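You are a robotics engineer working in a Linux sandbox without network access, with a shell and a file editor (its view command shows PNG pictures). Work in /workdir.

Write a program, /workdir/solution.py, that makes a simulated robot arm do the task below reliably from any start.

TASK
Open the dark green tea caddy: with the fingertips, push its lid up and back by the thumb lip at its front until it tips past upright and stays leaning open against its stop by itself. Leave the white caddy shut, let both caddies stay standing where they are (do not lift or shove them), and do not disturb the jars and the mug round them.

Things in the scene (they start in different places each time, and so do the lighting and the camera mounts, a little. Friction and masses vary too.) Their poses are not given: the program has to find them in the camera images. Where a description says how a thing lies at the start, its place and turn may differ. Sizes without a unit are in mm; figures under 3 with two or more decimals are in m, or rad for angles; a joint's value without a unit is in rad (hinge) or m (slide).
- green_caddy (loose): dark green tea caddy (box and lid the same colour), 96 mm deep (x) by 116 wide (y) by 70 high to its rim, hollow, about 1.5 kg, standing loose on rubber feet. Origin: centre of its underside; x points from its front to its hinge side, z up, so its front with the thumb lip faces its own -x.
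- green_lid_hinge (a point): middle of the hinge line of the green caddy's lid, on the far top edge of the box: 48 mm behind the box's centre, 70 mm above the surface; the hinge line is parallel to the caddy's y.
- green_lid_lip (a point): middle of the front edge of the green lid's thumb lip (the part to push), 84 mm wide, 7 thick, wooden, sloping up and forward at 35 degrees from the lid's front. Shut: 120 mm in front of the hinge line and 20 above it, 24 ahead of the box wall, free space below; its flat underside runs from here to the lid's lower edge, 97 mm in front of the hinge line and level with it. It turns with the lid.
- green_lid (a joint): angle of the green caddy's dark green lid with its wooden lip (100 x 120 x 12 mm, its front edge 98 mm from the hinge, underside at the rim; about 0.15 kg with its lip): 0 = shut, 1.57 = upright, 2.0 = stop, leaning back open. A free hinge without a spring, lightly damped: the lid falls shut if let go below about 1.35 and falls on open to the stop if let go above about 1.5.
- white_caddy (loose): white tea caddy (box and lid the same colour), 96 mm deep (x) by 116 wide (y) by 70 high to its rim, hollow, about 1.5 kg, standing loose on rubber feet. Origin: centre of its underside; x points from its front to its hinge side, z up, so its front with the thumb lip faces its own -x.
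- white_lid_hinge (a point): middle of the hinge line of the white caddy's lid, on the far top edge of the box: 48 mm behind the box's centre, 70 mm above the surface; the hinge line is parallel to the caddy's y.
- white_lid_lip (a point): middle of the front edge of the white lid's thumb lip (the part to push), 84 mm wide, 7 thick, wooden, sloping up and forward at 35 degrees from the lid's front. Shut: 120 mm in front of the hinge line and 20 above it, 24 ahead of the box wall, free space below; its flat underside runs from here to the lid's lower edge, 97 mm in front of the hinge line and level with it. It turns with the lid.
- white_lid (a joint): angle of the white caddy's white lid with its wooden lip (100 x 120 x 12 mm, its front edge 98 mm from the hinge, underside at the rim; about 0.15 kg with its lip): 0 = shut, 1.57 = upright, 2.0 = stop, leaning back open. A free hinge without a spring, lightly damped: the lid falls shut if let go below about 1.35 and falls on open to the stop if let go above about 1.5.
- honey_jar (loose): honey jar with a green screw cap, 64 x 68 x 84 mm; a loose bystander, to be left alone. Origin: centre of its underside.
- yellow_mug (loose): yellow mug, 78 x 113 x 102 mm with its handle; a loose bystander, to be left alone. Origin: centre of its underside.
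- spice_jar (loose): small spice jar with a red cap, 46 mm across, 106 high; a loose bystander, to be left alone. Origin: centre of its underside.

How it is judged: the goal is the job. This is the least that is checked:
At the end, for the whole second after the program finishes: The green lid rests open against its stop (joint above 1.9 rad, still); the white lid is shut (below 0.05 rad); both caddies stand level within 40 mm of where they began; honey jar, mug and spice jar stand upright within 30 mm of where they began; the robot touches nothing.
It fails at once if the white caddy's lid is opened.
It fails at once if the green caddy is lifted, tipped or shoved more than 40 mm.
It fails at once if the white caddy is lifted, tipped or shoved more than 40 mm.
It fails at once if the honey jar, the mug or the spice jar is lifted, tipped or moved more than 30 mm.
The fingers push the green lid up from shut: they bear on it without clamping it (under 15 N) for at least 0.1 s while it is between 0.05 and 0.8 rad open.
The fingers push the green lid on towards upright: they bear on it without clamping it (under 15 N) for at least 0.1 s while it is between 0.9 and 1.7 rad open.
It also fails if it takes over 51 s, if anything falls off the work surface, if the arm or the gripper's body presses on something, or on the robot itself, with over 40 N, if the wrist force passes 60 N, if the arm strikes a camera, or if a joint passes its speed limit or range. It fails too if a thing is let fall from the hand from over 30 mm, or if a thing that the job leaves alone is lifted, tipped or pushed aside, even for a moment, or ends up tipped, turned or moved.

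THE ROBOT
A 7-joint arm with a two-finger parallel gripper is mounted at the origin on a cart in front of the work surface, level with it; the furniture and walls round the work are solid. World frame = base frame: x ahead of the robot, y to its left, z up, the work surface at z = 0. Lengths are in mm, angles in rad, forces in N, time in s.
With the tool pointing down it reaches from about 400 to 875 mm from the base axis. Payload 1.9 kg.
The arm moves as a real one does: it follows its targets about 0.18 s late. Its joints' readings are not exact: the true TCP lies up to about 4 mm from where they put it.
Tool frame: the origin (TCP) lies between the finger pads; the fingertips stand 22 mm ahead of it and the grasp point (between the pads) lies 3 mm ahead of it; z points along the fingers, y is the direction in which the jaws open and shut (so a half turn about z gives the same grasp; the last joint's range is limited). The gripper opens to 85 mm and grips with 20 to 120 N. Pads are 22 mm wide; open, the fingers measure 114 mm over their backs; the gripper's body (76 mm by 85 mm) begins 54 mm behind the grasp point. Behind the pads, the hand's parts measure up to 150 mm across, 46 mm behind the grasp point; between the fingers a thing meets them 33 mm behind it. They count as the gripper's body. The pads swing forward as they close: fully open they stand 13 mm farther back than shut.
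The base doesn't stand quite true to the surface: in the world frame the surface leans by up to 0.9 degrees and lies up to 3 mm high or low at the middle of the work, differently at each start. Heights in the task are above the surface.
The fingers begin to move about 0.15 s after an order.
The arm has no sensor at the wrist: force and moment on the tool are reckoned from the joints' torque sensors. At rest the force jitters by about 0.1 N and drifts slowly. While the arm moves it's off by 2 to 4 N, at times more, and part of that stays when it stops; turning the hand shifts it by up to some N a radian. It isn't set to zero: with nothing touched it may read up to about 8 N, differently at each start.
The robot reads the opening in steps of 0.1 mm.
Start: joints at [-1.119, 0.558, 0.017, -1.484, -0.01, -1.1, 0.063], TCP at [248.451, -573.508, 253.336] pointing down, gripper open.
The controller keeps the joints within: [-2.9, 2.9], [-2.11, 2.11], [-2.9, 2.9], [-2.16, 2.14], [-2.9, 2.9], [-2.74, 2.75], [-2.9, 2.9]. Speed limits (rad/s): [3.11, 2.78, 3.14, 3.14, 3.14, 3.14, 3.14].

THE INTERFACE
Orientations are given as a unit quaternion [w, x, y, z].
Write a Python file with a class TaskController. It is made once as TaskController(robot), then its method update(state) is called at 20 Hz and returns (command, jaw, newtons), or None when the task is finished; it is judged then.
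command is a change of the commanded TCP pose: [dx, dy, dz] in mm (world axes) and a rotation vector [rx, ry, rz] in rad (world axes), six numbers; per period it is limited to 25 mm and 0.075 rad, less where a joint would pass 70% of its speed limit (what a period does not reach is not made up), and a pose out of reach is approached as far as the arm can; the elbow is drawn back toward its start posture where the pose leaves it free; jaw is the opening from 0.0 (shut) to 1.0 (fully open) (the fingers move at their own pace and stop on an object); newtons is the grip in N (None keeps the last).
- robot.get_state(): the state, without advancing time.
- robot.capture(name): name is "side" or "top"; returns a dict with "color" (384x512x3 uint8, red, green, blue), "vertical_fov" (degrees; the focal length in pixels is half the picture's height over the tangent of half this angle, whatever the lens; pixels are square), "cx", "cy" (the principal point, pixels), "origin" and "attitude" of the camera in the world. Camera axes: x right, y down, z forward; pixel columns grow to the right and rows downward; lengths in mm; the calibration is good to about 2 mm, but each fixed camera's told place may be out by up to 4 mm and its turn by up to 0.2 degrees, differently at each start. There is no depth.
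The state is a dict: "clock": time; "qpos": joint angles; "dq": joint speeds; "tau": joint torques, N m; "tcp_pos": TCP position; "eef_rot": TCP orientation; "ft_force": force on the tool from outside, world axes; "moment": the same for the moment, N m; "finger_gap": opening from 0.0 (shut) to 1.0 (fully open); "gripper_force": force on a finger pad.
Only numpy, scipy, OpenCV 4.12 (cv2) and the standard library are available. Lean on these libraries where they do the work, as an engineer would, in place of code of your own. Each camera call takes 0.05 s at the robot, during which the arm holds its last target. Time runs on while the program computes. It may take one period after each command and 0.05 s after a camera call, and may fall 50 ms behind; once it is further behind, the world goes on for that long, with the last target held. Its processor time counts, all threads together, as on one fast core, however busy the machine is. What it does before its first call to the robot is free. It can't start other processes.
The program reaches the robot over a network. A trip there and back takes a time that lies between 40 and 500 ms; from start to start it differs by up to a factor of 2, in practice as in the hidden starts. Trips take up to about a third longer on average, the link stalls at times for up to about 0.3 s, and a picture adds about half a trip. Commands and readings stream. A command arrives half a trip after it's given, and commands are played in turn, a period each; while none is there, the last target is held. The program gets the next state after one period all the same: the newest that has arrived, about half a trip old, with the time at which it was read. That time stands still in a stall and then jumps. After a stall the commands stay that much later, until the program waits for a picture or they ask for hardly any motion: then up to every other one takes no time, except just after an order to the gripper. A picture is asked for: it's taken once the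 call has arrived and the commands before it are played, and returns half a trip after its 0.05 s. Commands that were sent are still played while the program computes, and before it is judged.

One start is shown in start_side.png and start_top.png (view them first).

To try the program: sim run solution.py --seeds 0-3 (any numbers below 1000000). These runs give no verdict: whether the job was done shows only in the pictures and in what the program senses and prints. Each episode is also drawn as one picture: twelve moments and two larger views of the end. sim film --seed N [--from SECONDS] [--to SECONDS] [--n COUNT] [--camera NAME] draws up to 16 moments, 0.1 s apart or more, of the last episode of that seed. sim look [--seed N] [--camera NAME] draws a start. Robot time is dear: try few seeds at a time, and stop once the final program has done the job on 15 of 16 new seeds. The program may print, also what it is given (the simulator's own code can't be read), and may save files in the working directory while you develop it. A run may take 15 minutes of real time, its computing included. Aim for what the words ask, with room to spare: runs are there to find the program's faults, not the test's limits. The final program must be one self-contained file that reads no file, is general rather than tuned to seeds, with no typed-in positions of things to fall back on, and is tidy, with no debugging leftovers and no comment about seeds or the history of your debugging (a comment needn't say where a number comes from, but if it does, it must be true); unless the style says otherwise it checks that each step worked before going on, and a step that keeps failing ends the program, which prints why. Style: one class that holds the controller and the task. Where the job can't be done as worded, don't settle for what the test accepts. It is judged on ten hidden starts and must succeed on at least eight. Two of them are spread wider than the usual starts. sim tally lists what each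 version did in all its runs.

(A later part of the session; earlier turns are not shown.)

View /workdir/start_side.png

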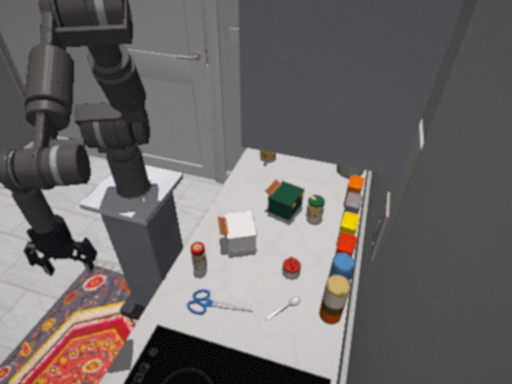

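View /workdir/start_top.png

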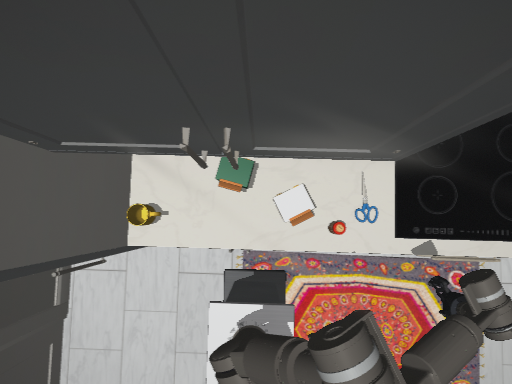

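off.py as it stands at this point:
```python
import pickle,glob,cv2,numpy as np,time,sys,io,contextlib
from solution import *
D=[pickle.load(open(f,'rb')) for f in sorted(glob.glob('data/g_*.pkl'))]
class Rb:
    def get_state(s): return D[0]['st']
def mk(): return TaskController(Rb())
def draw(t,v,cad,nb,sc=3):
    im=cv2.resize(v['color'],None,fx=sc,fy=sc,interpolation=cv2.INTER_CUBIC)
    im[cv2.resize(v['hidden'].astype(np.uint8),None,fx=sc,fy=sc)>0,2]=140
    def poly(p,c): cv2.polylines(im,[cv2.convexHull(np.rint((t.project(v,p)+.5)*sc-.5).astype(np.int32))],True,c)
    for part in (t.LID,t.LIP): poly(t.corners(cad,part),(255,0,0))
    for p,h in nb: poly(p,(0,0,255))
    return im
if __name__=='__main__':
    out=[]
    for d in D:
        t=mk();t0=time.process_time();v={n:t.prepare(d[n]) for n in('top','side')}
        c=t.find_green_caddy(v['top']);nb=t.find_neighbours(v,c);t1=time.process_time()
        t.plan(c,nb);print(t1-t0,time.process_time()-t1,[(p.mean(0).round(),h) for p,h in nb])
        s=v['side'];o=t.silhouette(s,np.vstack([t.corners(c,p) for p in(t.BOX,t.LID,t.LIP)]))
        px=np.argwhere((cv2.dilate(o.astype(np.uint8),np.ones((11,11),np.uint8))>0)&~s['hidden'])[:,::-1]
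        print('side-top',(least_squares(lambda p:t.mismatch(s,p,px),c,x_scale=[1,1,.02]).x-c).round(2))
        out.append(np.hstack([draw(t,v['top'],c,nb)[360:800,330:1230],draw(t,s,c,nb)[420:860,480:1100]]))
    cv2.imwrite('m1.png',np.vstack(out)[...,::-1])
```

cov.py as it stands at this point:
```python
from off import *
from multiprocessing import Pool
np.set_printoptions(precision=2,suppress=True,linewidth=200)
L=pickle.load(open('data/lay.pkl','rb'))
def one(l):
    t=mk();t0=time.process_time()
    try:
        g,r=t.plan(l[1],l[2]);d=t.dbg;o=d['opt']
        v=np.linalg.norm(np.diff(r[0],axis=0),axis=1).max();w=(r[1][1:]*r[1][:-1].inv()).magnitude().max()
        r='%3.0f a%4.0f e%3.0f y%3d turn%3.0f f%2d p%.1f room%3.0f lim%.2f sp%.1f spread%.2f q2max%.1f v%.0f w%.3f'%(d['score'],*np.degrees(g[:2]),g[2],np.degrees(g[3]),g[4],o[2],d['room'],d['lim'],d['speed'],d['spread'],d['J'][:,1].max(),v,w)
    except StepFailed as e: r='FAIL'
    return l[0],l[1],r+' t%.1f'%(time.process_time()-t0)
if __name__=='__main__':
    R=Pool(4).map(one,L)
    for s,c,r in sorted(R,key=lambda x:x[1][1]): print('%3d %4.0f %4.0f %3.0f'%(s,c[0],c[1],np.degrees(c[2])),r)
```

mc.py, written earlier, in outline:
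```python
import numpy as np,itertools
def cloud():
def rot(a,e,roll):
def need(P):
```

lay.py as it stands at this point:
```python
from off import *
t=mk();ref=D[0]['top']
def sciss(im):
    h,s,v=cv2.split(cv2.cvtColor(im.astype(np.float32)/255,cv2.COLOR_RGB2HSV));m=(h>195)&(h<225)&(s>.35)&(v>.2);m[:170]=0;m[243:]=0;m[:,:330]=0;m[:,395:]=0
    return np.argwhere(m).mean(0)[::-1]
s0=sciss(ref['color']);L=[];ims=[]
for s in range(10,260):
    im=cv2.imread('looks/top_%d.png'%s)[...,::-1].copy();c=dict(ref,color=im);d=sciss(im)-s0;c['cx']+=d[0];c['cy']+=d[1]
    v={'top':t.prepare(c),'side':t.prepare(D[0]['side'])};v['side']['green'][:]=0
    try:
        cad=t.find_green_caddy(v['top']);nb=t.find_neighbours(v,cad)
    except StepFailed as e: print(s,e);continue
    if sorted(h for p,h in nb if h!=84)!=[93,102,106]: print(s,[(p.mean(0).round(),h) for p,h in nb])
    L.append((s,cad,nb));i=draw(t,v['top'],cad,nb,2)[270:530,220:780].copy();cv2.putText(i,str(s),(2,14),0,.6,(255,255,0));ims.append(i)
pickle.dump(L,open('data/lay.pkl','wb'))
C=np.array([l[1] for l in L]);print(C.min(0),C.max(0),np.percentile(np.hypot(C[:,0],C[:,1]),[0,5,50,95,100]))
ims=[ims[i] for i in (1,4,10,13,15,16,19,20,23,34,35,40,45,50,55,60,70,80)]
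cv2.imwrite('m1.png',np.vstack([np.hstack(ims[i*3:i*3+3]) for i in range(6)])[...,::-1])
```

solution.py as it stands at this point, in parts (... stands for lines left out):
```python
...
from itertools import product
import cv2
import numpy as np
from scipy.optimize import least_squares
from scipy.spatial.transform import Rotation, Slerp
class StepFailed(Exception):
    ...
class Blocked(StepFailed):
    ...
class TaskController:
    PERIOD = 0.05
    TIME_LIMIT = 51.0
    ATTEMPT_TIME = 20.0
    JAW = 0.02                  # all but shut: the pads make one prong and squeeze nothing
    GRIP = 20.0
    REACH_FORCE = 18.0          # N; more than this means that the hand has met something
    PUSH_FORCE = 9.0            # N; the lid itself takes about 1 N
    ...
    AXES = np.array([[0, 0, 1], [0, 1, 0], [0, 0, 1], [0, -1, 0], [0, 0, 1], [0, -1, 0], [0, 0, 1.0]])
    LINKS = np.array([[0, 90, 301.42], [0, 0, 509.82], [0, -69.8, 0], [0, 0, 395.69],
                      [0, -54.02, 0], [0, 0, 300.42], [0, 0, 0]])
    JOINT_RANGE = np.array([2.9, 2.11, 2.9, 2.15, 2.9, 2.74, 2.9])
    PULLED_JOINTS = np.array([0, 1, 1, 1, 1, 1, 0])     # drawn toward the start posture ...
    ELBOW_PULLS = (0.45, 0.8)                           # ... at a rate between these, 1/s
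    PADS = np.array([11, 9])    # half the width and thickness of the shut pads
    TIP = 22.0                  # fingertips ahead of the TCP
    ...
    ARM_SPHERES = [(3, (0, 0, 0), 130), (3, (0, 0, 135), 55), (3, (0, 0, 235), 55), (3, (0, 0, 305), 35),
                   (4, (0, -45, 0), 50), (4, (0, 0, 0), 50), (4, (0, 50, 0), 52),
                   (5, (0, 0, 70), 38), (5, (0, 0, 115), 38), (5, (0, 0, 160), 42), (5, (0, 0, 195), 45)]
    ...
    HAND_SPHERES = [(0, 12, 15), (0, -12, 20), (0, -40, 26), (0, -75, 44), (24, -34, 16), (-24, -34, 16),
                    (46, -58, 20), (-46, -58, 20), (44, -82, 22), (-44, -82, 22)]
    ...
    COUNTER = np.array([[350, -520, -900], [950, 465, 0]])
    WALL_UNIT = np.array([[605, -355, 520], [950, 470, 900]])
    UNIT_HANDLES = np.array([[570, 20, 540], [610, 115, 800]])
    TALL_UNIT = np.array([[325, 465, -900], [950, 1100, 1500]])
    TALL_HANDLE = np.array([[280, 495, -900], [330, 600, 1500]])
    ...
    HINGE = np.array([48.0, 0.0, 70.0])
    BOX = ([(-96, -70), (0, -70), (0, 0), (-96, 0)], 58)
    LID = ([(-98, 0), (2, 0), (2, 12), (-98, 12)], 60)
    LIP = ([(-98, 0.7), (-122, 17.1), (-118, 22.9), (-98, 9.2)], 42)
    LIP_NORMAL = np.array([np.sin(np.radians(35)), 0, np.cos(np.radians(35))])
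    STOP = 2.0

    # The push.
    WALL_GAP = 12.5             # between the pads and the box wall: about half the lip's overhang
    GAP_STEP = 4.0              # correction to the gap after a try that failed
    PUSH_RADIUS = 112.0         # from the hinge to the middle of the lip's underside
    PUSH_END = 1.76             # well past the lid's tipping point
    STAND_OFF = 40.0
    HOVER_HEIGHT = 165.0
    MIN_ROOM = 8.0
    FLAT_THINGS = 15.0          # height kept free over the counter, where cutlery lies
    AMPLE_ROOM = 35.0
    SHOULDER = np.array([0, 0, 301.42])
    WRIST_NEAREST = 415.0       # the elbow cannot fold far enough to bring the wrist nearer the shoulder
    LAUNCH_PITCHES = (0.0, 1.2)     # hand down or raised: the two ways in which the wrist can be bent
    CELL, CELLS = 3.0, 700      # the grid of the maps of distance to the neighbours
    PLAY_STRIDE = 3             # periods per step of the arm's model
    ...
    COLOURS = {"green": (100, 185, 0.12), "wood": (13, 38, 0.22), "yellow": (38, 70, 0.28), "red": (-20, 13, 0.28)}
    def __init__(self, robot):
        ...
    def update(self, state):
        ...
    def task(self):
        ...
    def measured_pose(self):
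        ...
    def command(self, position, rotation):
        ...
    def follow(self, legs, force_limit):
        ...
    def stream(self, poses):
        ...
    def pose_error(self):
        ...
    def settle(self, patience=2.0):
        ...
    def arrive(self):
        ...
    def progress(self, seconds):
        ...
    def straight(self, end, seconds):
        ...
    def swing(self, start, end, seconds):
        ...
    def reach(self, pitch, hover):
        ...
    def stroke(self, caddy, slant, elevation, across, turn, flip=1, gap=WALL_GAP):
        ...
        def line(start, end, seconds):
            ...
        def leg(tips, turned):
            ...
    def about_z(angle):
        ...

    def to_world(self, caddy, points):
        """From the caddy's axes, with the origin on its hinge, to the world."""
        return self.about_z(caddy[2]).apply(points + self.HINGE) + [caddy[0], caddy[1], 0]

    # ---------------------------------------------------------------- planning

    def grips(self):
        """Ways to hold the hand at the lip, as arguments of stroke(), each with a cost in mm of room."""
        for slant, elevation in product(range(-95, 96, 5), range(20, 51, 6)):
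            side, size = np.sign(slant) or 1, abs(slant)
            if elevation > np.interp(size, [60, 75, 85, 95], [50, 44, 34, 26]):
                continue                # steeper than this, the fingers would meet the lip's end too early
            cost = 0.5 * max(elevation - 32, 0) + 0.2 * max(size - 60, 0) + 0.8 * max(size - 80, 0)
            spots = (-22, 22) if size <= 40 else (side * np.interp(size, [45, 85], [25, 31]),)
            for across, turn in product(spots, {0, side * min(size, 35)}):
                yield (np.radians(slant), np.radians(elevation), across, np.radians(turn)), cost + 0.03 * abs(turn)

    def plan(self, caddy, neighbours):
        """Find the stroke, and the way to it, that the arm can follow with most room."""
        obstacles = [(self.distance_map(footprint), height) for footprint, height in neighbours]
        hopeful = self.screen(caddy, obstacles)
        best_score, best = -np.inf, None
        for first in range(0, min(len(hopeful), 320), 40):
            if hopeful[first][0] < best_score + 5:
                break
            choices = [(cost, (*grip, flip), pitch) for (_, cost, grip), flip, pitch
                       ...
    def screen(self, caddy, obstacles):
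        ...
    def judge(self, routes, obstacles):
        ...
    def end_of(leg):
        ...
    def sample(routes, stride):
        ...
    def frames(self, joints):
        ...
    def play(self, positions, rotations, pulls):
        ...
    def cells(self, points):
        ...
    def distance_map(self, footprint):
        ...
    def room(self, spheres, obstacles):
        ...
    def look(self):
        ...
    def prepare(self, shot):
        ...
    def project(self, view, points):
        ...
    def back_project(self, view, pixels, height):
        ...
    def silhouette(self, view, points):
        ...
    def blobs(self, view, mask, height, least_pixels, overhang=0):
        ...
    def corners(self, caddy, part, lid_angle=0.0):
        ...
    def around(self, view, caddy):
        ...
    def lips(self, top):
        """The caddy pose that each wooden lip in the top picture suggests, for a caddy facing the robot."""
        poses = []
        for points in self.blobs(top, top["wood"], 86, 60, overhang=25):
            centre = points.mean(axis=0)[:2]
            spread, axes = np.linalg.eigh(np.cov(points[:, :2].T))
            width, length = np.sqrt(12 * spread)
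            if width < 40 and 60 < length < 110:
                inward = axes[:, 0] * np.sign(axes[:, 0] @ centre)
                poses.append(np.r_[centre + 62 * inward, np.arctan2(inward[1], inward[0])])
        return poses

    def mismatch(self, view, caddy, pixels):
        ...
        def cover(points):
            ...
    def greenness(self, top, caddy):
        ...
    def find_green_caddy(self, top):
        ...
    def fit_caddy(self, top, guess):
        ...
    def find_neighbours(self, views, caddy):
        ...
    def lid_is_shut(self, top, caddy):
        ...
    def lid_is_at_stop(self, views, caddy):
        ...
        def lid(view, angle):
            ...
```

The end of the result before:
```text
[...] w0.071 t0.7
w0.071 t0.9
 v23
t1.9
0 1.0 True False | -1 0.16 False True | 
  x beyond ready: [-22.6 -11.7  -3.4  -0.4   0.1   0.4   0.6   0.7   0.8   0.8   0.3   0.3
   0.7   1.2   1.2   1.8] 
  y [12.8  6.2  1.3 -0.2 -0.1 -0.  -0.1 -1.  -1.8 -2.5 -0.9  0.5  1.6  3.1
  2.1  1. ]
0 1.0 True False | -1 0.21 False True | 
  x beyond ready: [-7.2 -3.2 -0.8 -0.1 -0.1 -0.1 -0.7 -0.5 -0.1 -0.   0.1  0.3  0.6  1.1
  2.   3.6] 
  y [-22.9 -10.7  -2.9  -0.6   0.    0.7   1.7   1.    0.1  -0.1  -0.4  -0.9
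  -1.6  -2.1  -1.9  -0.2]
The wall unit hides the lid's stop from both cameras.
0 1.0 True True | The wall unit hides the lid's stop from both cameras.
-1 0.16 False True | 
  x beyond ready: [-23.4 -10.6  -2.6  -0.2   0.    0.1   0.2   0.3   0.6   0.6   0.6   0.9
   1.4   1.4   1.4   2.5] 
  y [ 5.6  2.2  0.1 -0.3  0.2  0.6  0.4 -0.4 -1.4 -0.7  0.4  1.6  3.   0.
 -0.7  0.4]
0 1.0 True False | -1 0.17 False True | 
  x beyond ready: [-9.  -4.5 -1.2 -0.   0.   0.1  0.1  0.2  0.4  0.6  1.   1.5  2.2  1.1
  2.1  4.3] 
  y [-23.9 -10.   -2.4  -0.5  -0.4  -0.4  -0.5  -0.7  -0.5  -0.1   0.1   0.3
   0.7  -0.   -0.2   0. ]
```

```bash
cd /workdir; python - <<'E'
s=open('solution.py').read()
def rep(a,b):
    global s
    assert a in s,a
    s=s.replace(a,b)
rep('''        poses = []
        for points in self.blobs(top, top["wood"], 86, 60, overhang=25):
''','''        height, poses = 86, []
        pixel_area = ((top["origin"][2] - height) / top["focal"]) ** 2
        for points in self.blobs(top, top["wood"], height, 60, overhang=25):
''')
rep('''            if width < 40 and 60 < length < 110:
''','''            solid = len(points) * pixel_area > 0.75 * width * length
            if solid and width < 40 and 60 < length < 110:
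''')
open('solution.py','w').write(s)
import cv2,numpy as np
a=[cv2.resize(cv2.imread('looks/top_%d.png'%s)[130:270,100:420],None,fx=2.5,fy=2.5) for s in (148,156,202,131,139,103)]
cv2.imwrite('m1.png',np.vstack([np.hstack(a[:2]),np.hstack(a[2:4]),np.hstack(a[4:])]))
E
export OMP_NUM_THREADS=1 OPENBLAS_NUM_THREADS=1; python lay.py; cat > d2.py <<'E'
from off import *
L={l[0]:l for l in pickle.load(open('data/lay.pkl','rb'))}
for s in (114,148,156,202,131):
    t=mk();t.MIN_ROOM=-15;print(s,L[s][1],[(p.mean(0)[:2].round(),h) for p,h in L[s][2]])
    try:t.plan(*L[s][1:]);d=t.dbg;print('  ',d['opt'],d['room'],d['lim'])
    except StepFailed as e:print(e)
E
python d2.py
```

View /workdir/m1.png

```text
[ 410.98030812 -305.61286883   -0.63456465] [6.65793547e+02 3.52170506e+02 6.56554288e-01] [479.5989198  497.03947894 563.22796509 661.68359481 685.05269543]
114 [ 5.31703345e+02 -2.40432304e+02  7.28399989e-02] [(array([525.,  23.]), 93), (array([470., 344.]), 102), (array([ 432., -348.]), 106), (array([665., -20.]), 84)]
   (9.0, (np.float64(1.4835298641951802), np.float64(0.4537856055185257), np.float64(31.0), np.float64(0.0), 1), 1.2) 17.033204232163882 0.10715045299518478
148 [ 6.21544010e+02 -2.02054884e+02 -1.86101549e-01] [(array([634.,  92.]), 93), (array([447., 367.]), 102), (array([ 448., -305.]), 106), (array([559., -63.]), 84)]
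   (6.0, (np.float64(-0.6981317007977318), np.float64(0.767944870877505), 22, np.float64(0.0), -1), 0.0) -0.41860198974609375 0.08390913614566387
156 [ 526.02006046 -188.49704004   -0.61420104] [(array([531.,  -4.]), 93), (array([516., 392.]), 102), (array([ 413., -305.]), 106), (array([677.,  90.]), 84)]
   (3.0, (np.float64(-1.3089969389957472), np.float64(0.5585053606381855), np.float64(-29.5), np.float64(0.0), -1), 0.0) -0.8093013763427734 0.03338578079672727
202 [5.41208791e+02 2.17303121e+02 2.29639401e-01] [(array([473., -59.]), 93), (array([463., 382.]), 102), (array([ 395., -350.]), 106)]
   (3.0, (np.float64(0.7853981633974483), np.float64(0.6632251157578453), np.float64(25.0), np.float64(0.0), -1), 1.2) -0.22162439966940894 0.07326767693925884
131 [ 5.94430706e+02  2.27065646e+02 -4.73978800e-01] [(array([567., -66.]), 93), (array([468., 350.]), 102), (array([ 401., -349.]), 106), (array([700.,  -9.]), 84)]
the hand has no way to the lip that keeps clear of everything
```

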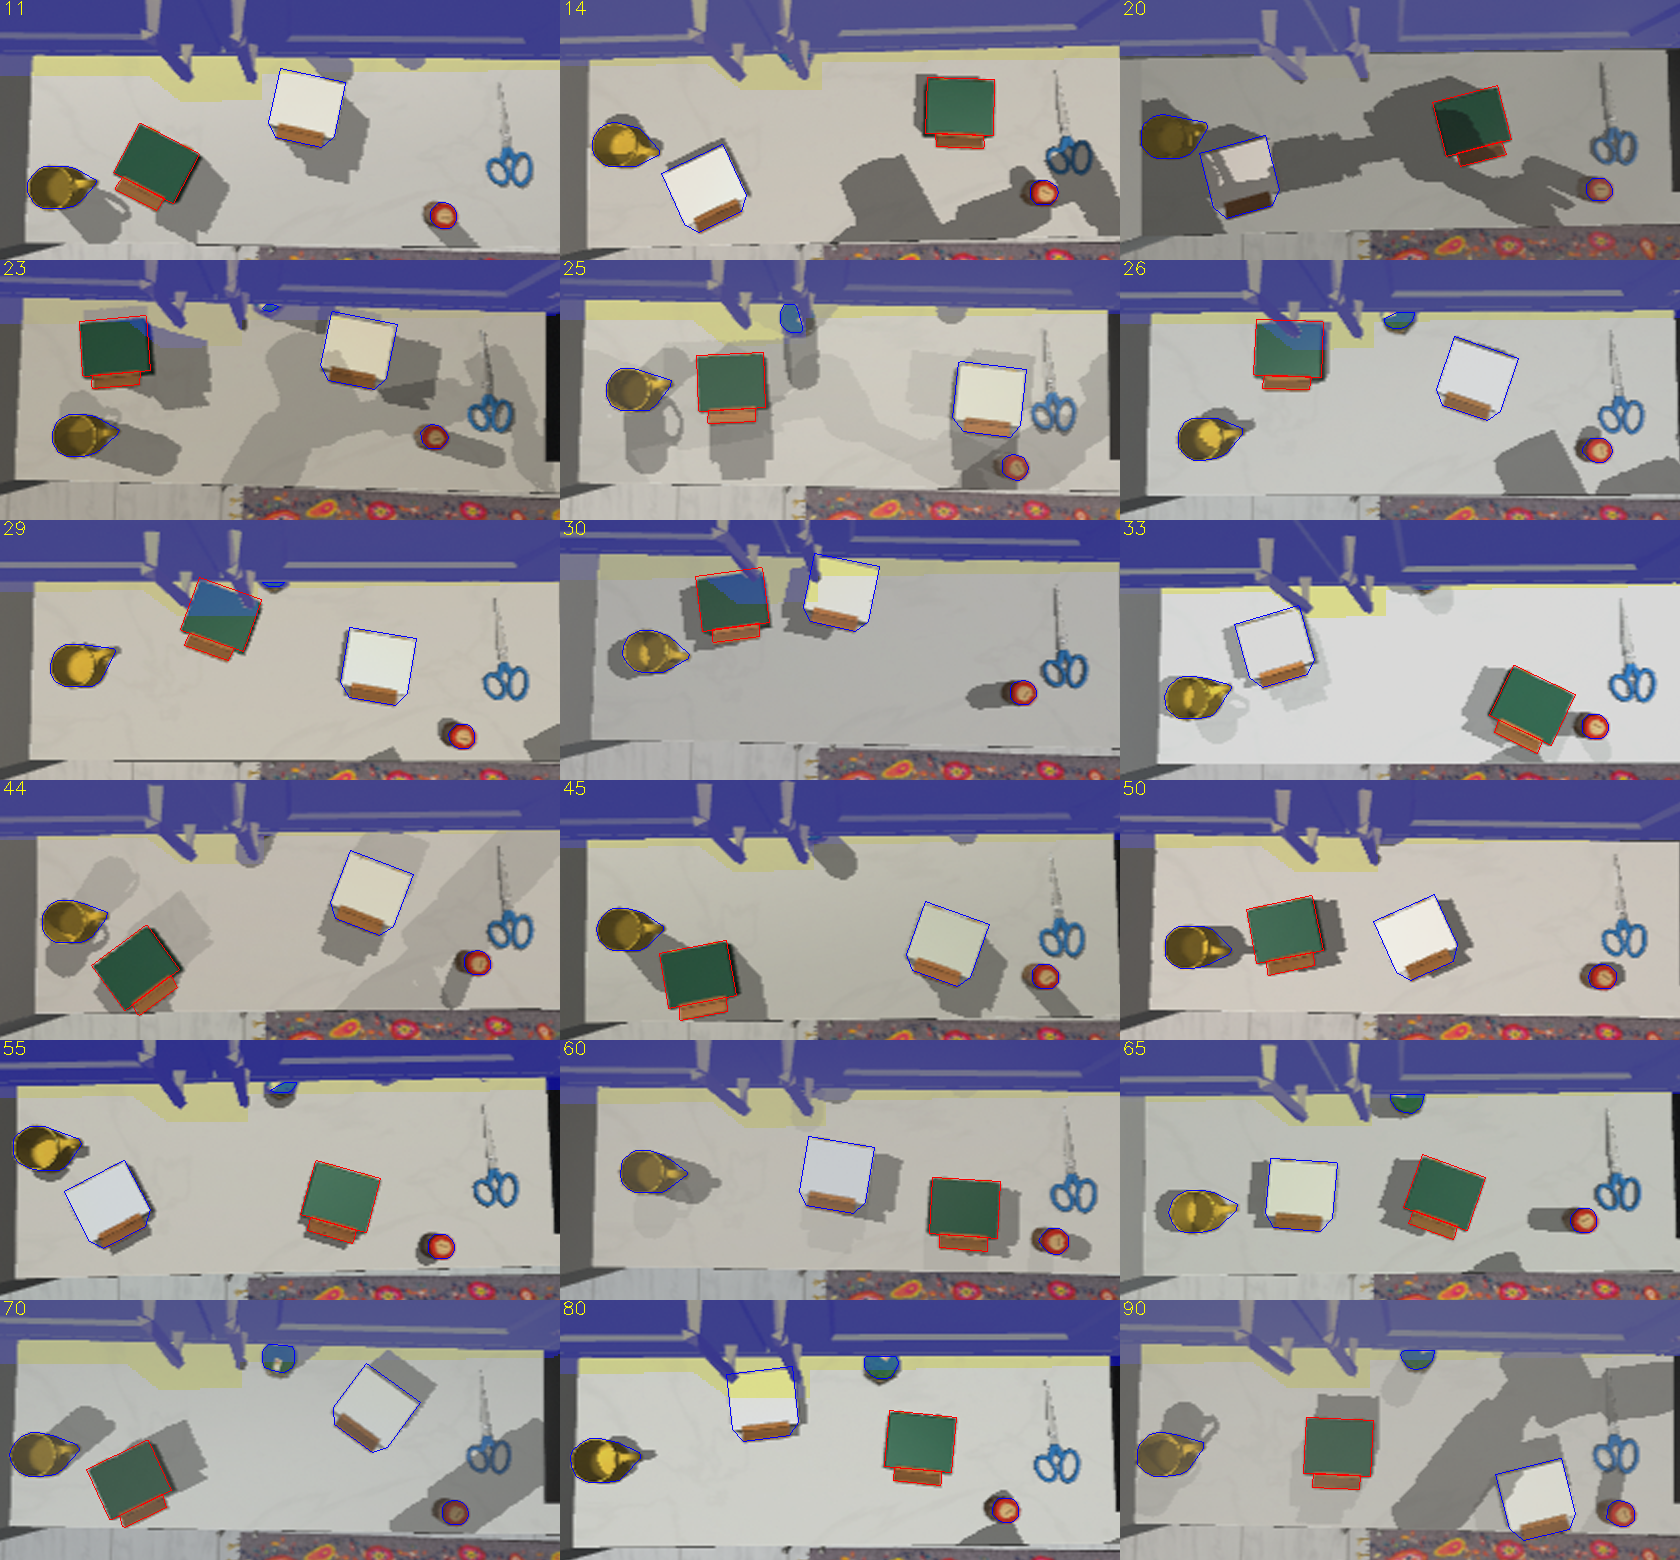

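```bash
cd /workdir; python - <<'E'
s=open('solution.py').read()
def between(a,b,new):
    global s
    i=s.index(a);j=s.index(b,i) if b else len(s);s=s[:i]+new+s[j:]
between('    def grips(self)','    def plan(','''    def grips(self):
        """Ways to hold the hand at the lip, as arguments of stroke(), each with a cost in mm of room."""
        for slant, elevation in product(range(-95, 96, 5), range(20, 57, 6)):
            side, size = np.sign(slant) or 1, abs(slant)
            if elevation > np.interp(size, [20, 30, 45, 70, 85, 95], [56, 50, 50, 44, 34, 26]):
                continue                # any steeper, and the knuckles would catch on the lip
            cost = 0.6 * max(elevation - 32, 0) + 0.2 * max(size - 60, 0) + 0.8 * max(size - 80, 0)
            spots = [np.interp(size, [40, 85], [24, 31])]       # at the near end of the lip
            if size + elevation <= 80:                          # a low, frontal hand can reach along it
                spots += [0, -24]
            for spot, turn in product(spots, {0, min(size, 35)}):
                grip = np.radians(slant), np.radians(elevation), side * spot, np.radians(side * turn)
                yield grip, cost + 0.03 * turn

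''')
s=s.replace('STAND_OFF = 40.0','STAND_OFF = 34.0')
open('solution.py','w').write(s)
E
sed -i 's/in(30,50))/in(30,50,55))/' mc3.py
export OMP_NUM_THREADS=1 OPENBLAS_NUM_THREADS=1; python mc3.py | grep ', 0) '; python cov.py > cov.txt; grep FAIL cov.txt; grep -v FAIL cov.txt| sort -k5 -n | head -16; grep -o 'w0.*' cov.txt | sort | tail -1; grep -o 't[0-9.]*$' cov.txt | sort | tail -1
```

```text
(0, 24, 0) 10   10    8dr  8dr  8dr 10    4dr
(0, 0, 0) 10   10    8dr  8dr  8dr 10    4dr
(0, -24, 0) 10   10    8dr  8dr  8dr 10    4dr
(20, 24, 0) 10   10   10   10   10   10    2dr
(20, 0, 0) 10   10   10   10   10   10    2dr
(20, -24, 0) 10   10   10   10   10   10    2dr
(30, 24, 0) 10   10   10   10   10   10  
(30, 0, 0) 10   10   10   10   10    4dr
(30, -24, 0) 10   10   10   10   10    4dr
(40, 24, 0) 10   10   10   10   10    4dr
(40, 0, 0) 10   10   10   10  
(40, -24, 0) 10   10   10    8dr
(50, 25, 0) 10   10   10   10    6dr
(50, 0, 0) 10   10  
(50, -24, 0) 10   10  
(55, 26, 0) 10   10   10   10    4dr
(55, 0, 0)  6ea
(55, -24, 0)  6ea
(60, 27, 0) 10   10   10    8dr  4dr
(60, 0, 0)  6ea
(60, -24, 0)  6ea
(70, 28, 0) 10   10   10    6dr  2dr
(75, 29, 0) 10   10   10    8dr
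(80, 30, 0) 10   10   10  
(85, 31, 0) 10    8ea  8ea
(90, 31, 0)  8ea  6ea
(95, 31, 0)  4ea  2dr
156  526 -188 -35 FAIL t0.5
131  594  227 -27 FAIL t0.5
139  634  259 -22  -3 a -95 e 26 y-31 turn  0 f-1 p0.0 room 16 lim0.10 sp0.5 spread0.07 q2max1.0 v14 w0.035 t0.6
171  448  207   6  -2 a  50 e 44 y 25 turn  0 f-1 p1.2 room 13 lim0.03 sp1.6 spread0.11 q2max1.1 v22 w0.070 t0.9
148  622 -202 -11  -1 a -35 e 44 y 24 turn  0 f-1 p0.0 room 10 lim0.04 sp0.6 spread0.07 q2max0.8 v7 w0.036 t0.6
114  532 -240   4   2 a  85 e 20 y 31 turn  0 f 1 p1.2 room 13 lim0.12 sp1.6 spread0.20 q2max1.2 v11 w0.050 t0.7
202  541  217  13   3 a  50 e 26 y  0 turn  0 f 1 p0.0 room 10 lim0.03 sp1.0 spread0.23 q2max1.5 v14 w0.031 t0.6
 48  487  207  -0   7 a  45 e 32 y  0 turn  0 f 1 p0.0 room 12 lim0.03 sp0.9 spread0.06 q2max1.1 v13 w0.029 t0.9
103  489 -201  13   7 a -25 e 20 y 24 turn  0 f-1 p0.0 room 13 lim0.03 sp0.4 spread0.03 q2max1.0 v6 w0.034 t0.6
234  443  224   1   9 a -95 e 20 y-31 turn  0 f-1 p0.0 room 38 lim0.02 sp0.4 spread0.02 q2max1.0 v12 w0.030 t1.0
 51  586  -97 -18  10 a -60 e 38 y-27 turn  0 f-1 p0.0 room 20 lim0.03 sp0.4 spread0.04 q2max0.8 v8 w0.035 t0.9
220  496 -238  -6  11 a  80 e 20 y 30 turn  0 f 1 p1.2 room 17 lim0.13 sp1.6 spread0.21 q2max1.1 v11 w0.050 t0.7
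256  417  269   8  11 a  40 e 20 y 24 turn  0 f 1 p0.0 room 18 lim0.02 sp1.0 spread0.04 q2max1.2 v15 w0.036 t1.0
218  507  183   6  12 a  60 e 44 y 27 turn 35 f 1 p0.0 room 26 lim0.03 sp0.8 spread0.34 q2max1.0 v14 w0.023 t1.0
 32  561 -197  -3  13 a  70 e 26 y 28 turn  0 f 1 p1.2 room 18 lim0.12 sp1.6 spread0.25 q2max1.1 v12 w0.050 t1.0
121  488  175   1  13 a  50 e 44 y 25 turn  0 f 1 p0.0 room 24 lim0.03 sp0.8 spread0.14 q2max1.0 v14 w0.024 t1.1
 35  520 -119  13  14 a  90 e 20 y 31 turn  0 f 1 p1.2 room 30 lim0.13 sp1.6 spread0.21 q2max1.1 v13 w0.050 t0.7
257  581 -216  20  14 a  95 e 26 y 31 turn  0 f 1 p1.2 room 36 lim0.15 sp1.6 spread0.26 q2max1.1 v11 w0.050 t0.7
w0.071 t1.0
t2.2
```

```bash
cd /workdir; python - <<'E'
s=open('solution.py').read()
def rep(a,b):
    global s
    assert a in s,a
    s=s.replace(a,b)
rep('range(20, 57, 6)','range(20, 51, 6)');rep('[20, 30, 45, 70, 85, 95], [56, 50, 50, 44, 34, 26]','[40, 60, 75, 85, 95], [50, 44, 38, 34, 26]')
rep('if size + elevation <= 80:                          #','if size <= 50 and size + elevation <= 80:           #')
open('soldbg.py','w').write(s)
s='\n'.join(l for l in s.split('\n') if 'self.dbg' not in l and 'self._d' not in l)
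open('solution.py','w').write(s)
E
sed -i 's/^from off import \*/from off import *\nimport soldbg\nStepFailed=soldbg.StepFailed\nmk=lambda: soldbg.TaskController(Rb())/' cov.py
export OMP_NUM_THREADS=1 OPENBLAS_NUM_THREADS=1; python cov.py > cov.txt; grep FAIL cov.txt
cat solution.py tail.py > dev.py; for s in 139 171 103 234; do sim run dev.py --seeds $s; done; python ana.py 4
```

View /workdir/m1.png

```text
156  526 -188 -35 FAIL t0.5
131  594  227 -27 FAIL t0.5
seed 139: ran (22.86 s, 0.62 s of it while the program computed)
  peaks (forces smoothed over 0.04 s; joint_speed as a share of its limit): {'wrist_N': 6.92, 'joint_speed': 0.17}
  printed:
    Green caddy at (610, 261), turned -21 deg; the hand comes in at a slant of -95 deg, 26 deg steep.
    The wall unit hides the lid's stop from both cameras.
    The green lid is open.
seed 139 drawn, picture: /workdir/pics/film_11_139.png
1 run
seed 171: ran (23.18 s, 0.8 s of it while the program computed)
  peaks (forces smoothed over 0.04 s; joint_speed as a share of its limit): {'wrist_N': 1.76, 'joint_speed': 0.49}
  printed:
    Green caddy at (458, 202), turned 6 deg; the hand comes in at a slant of 50 deg, 44 deg steep.
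    The green lid is open.
seed 171 drawn, picture: /workdir/pics/film_12_171.png
1 run
seed 103: ran (22.89 s, 0.54 s of it while the program computed)
  peaks (forces smoothed over 0.04 s; joint_speed as a share of its limit): {'wrist_N': 1.39, 'joint_speed': 0.12}
  printed:
    Green caddy at (487, -187), turned 14 deg; the hand comes in at a slant of -30 deg, 50 deg steep.
    The green lid is open.
seed 103 drawn, picture: /workdir/pics/film_13_103.png
1 run
seed 234: ran (23.35 s, 0.99 s of it while the program computed)
  peaks (forces smoothed over 0.04 s; joint_speed as a share of its limit): {'wrist_N': 4.39, 'joint_speed': 0.11}
  printed:
    Green caddy at (450, 215), turned 1 deg; the hand comes in at a slant of -95 deg, 20 deg steep.
    The green lid is open.
seed 234 drawn, picture: /workdir/pics/film_14_234.png
1 run
data/r_610_261.pkl marks [(9.1, 0.2), (12.7, 0.2), (18.9, 0.2), (20.9, 0.35)]
  room 18 q4 -2.077 dF reach 6.7 stroke 5.5 off path 5.1 gap 0.019 2.4
data/r_458_202.pkl marks [(9.3, 0.0), (12.9, 0.21), (19.1, 0.2), (21.1, 0.4)]
  room 10 q4 -2.090 dF reach 6.4 stroke 4.2 off path 5.0 gap 0.019 0.6
data/r_487_-187.pkl marks [(9.0, 0.19), (12.6, 0.2), (18.8, 0.2), (20.8, 0.45)]
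  room 8 q4 -2.108 dF reach 5.3 stroke 4.1 off path 4.2 gap 0.019 0.5
data/r_450_215.pkl marks [(9.5, 0.2), (13.1, 0.24), (19.3, 0.19), (21.3, 0.3)]
  room 37 q4 -2.111 dF reach 3.9 stroke 4.2 off path 4.2 gap 0.019 1.7
```

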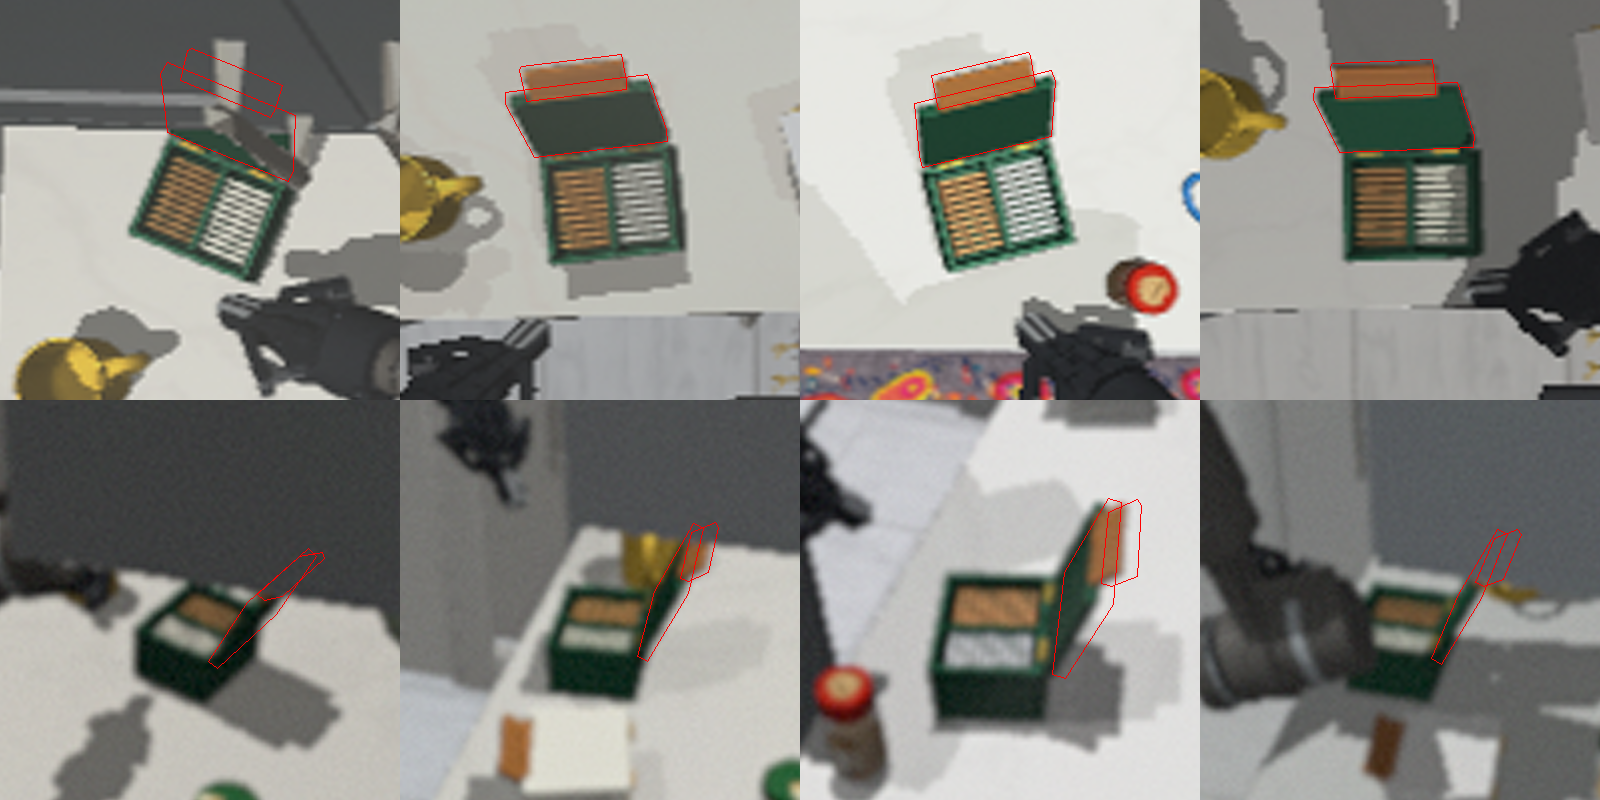

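```bash
cd /workdir; cat > cal.py <<'E'
from off import *
import os
from mc import C,PAD
out=[]
for f in sorted(glob.glob('data/r_*.pkl'),key=os.path.getmtime)[-int(sys.argv[1]):]:
    d=pickle.load(open(f,'rb'));t=mk();c=d['cad'];s=t.prepare(d['shots'][0][1]['side'])
    px=np.argwhere(t.around(s,c)&~s['hidden'])[:,::-1]
    r=least_squares(lambda p:t.mismatch(s,np.r_[p,c[2]],px),c[:2]);
    print(f,'side-top',(r.x-c[:2]).round(1),round(2*r.cost/len(px),3))
    st,sh=d['shots'][-1];R_=Rotation.from_quat(st['eef_rot'],scalar_first=True);X=R_.apply(C[PAD]+[0,0,22])+st['tcp_pos'];row=[]
    for n in('top','side'):
        v=t.prepare(sh[n]);im=cv2.resize((255*(v['color']/255)**.6).astype(np.uint8),None,fx=8,fy=8,interpolation=cv2.INTER_CUBIC);U=(t.project(v,X)+.5)*8-.5
        cv2.polylines(im,[cv2.convexHull(np.rint(U).astype(np.int32))],True,(255,0,0));u=U.mean(0).astype(int);row.append(im[u[1]-100:u[1]+100,u[0]-100:u[0]+100])
    out.append(np.vstack(row))
cv2.imwrite('m2.png',np.vstack([np.hstack(out[i:i+8]) for i in range(0,len(out),8)])[...,::-1])
E
python cal.py 8; sim tally
```

View /workdir/m2.png

```text
data/r_575_197.pkl side-top [-9.3 13.2] 0.077
data/r_618_-254.pkl side-top [ 2.8 -6. ] 0.076
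data/r_500_-88.pkl side-top [ 3.3 -0.1] 0.078
data/r_562_243.pkl side-top [-6.  12.6] 0.064
data/r_610_261.pkl side-top [-4.4 13.1] 0.08
data/r_458_202.pkl side-top [-5.4 10.9] 0.057
data/r_487_-187.pkl side-top [-8.9 -1.3] 0.078
data/r_450_215.pkl side-top [-2.9  8.6] 0.064
version 1, grab.py: 4 runs, on seeds 0-3; peak wrist force 0 N, highest fall 0 mm, largest shift of a thing to be left alone 0 mm
version 2, kin.py: 1 runs, on seeds 2; peak wrist force 1 N, highest fall 0 mm, largest shift of a thing to be left alone 0 mm
version 3, kin.py: 1 runs, on seeds 2; peak wrist force 1 N, highest fall 0 mm, largest shift of a thing to be left alone 0 mm
version 4, dev.py: 4 runs, on seeds 0-3; peak wrist force 3 N, highest fall 0 mm, largest shift of a thing to be left alone 0 mm
version 5, dev.py: 4 runs, on seeds 103,139,171,234; peak wrist force 7 N, highest fall 0 mm, largest shift of a thing to be left alone 0 mm
The program as it stands hasn't run.
```

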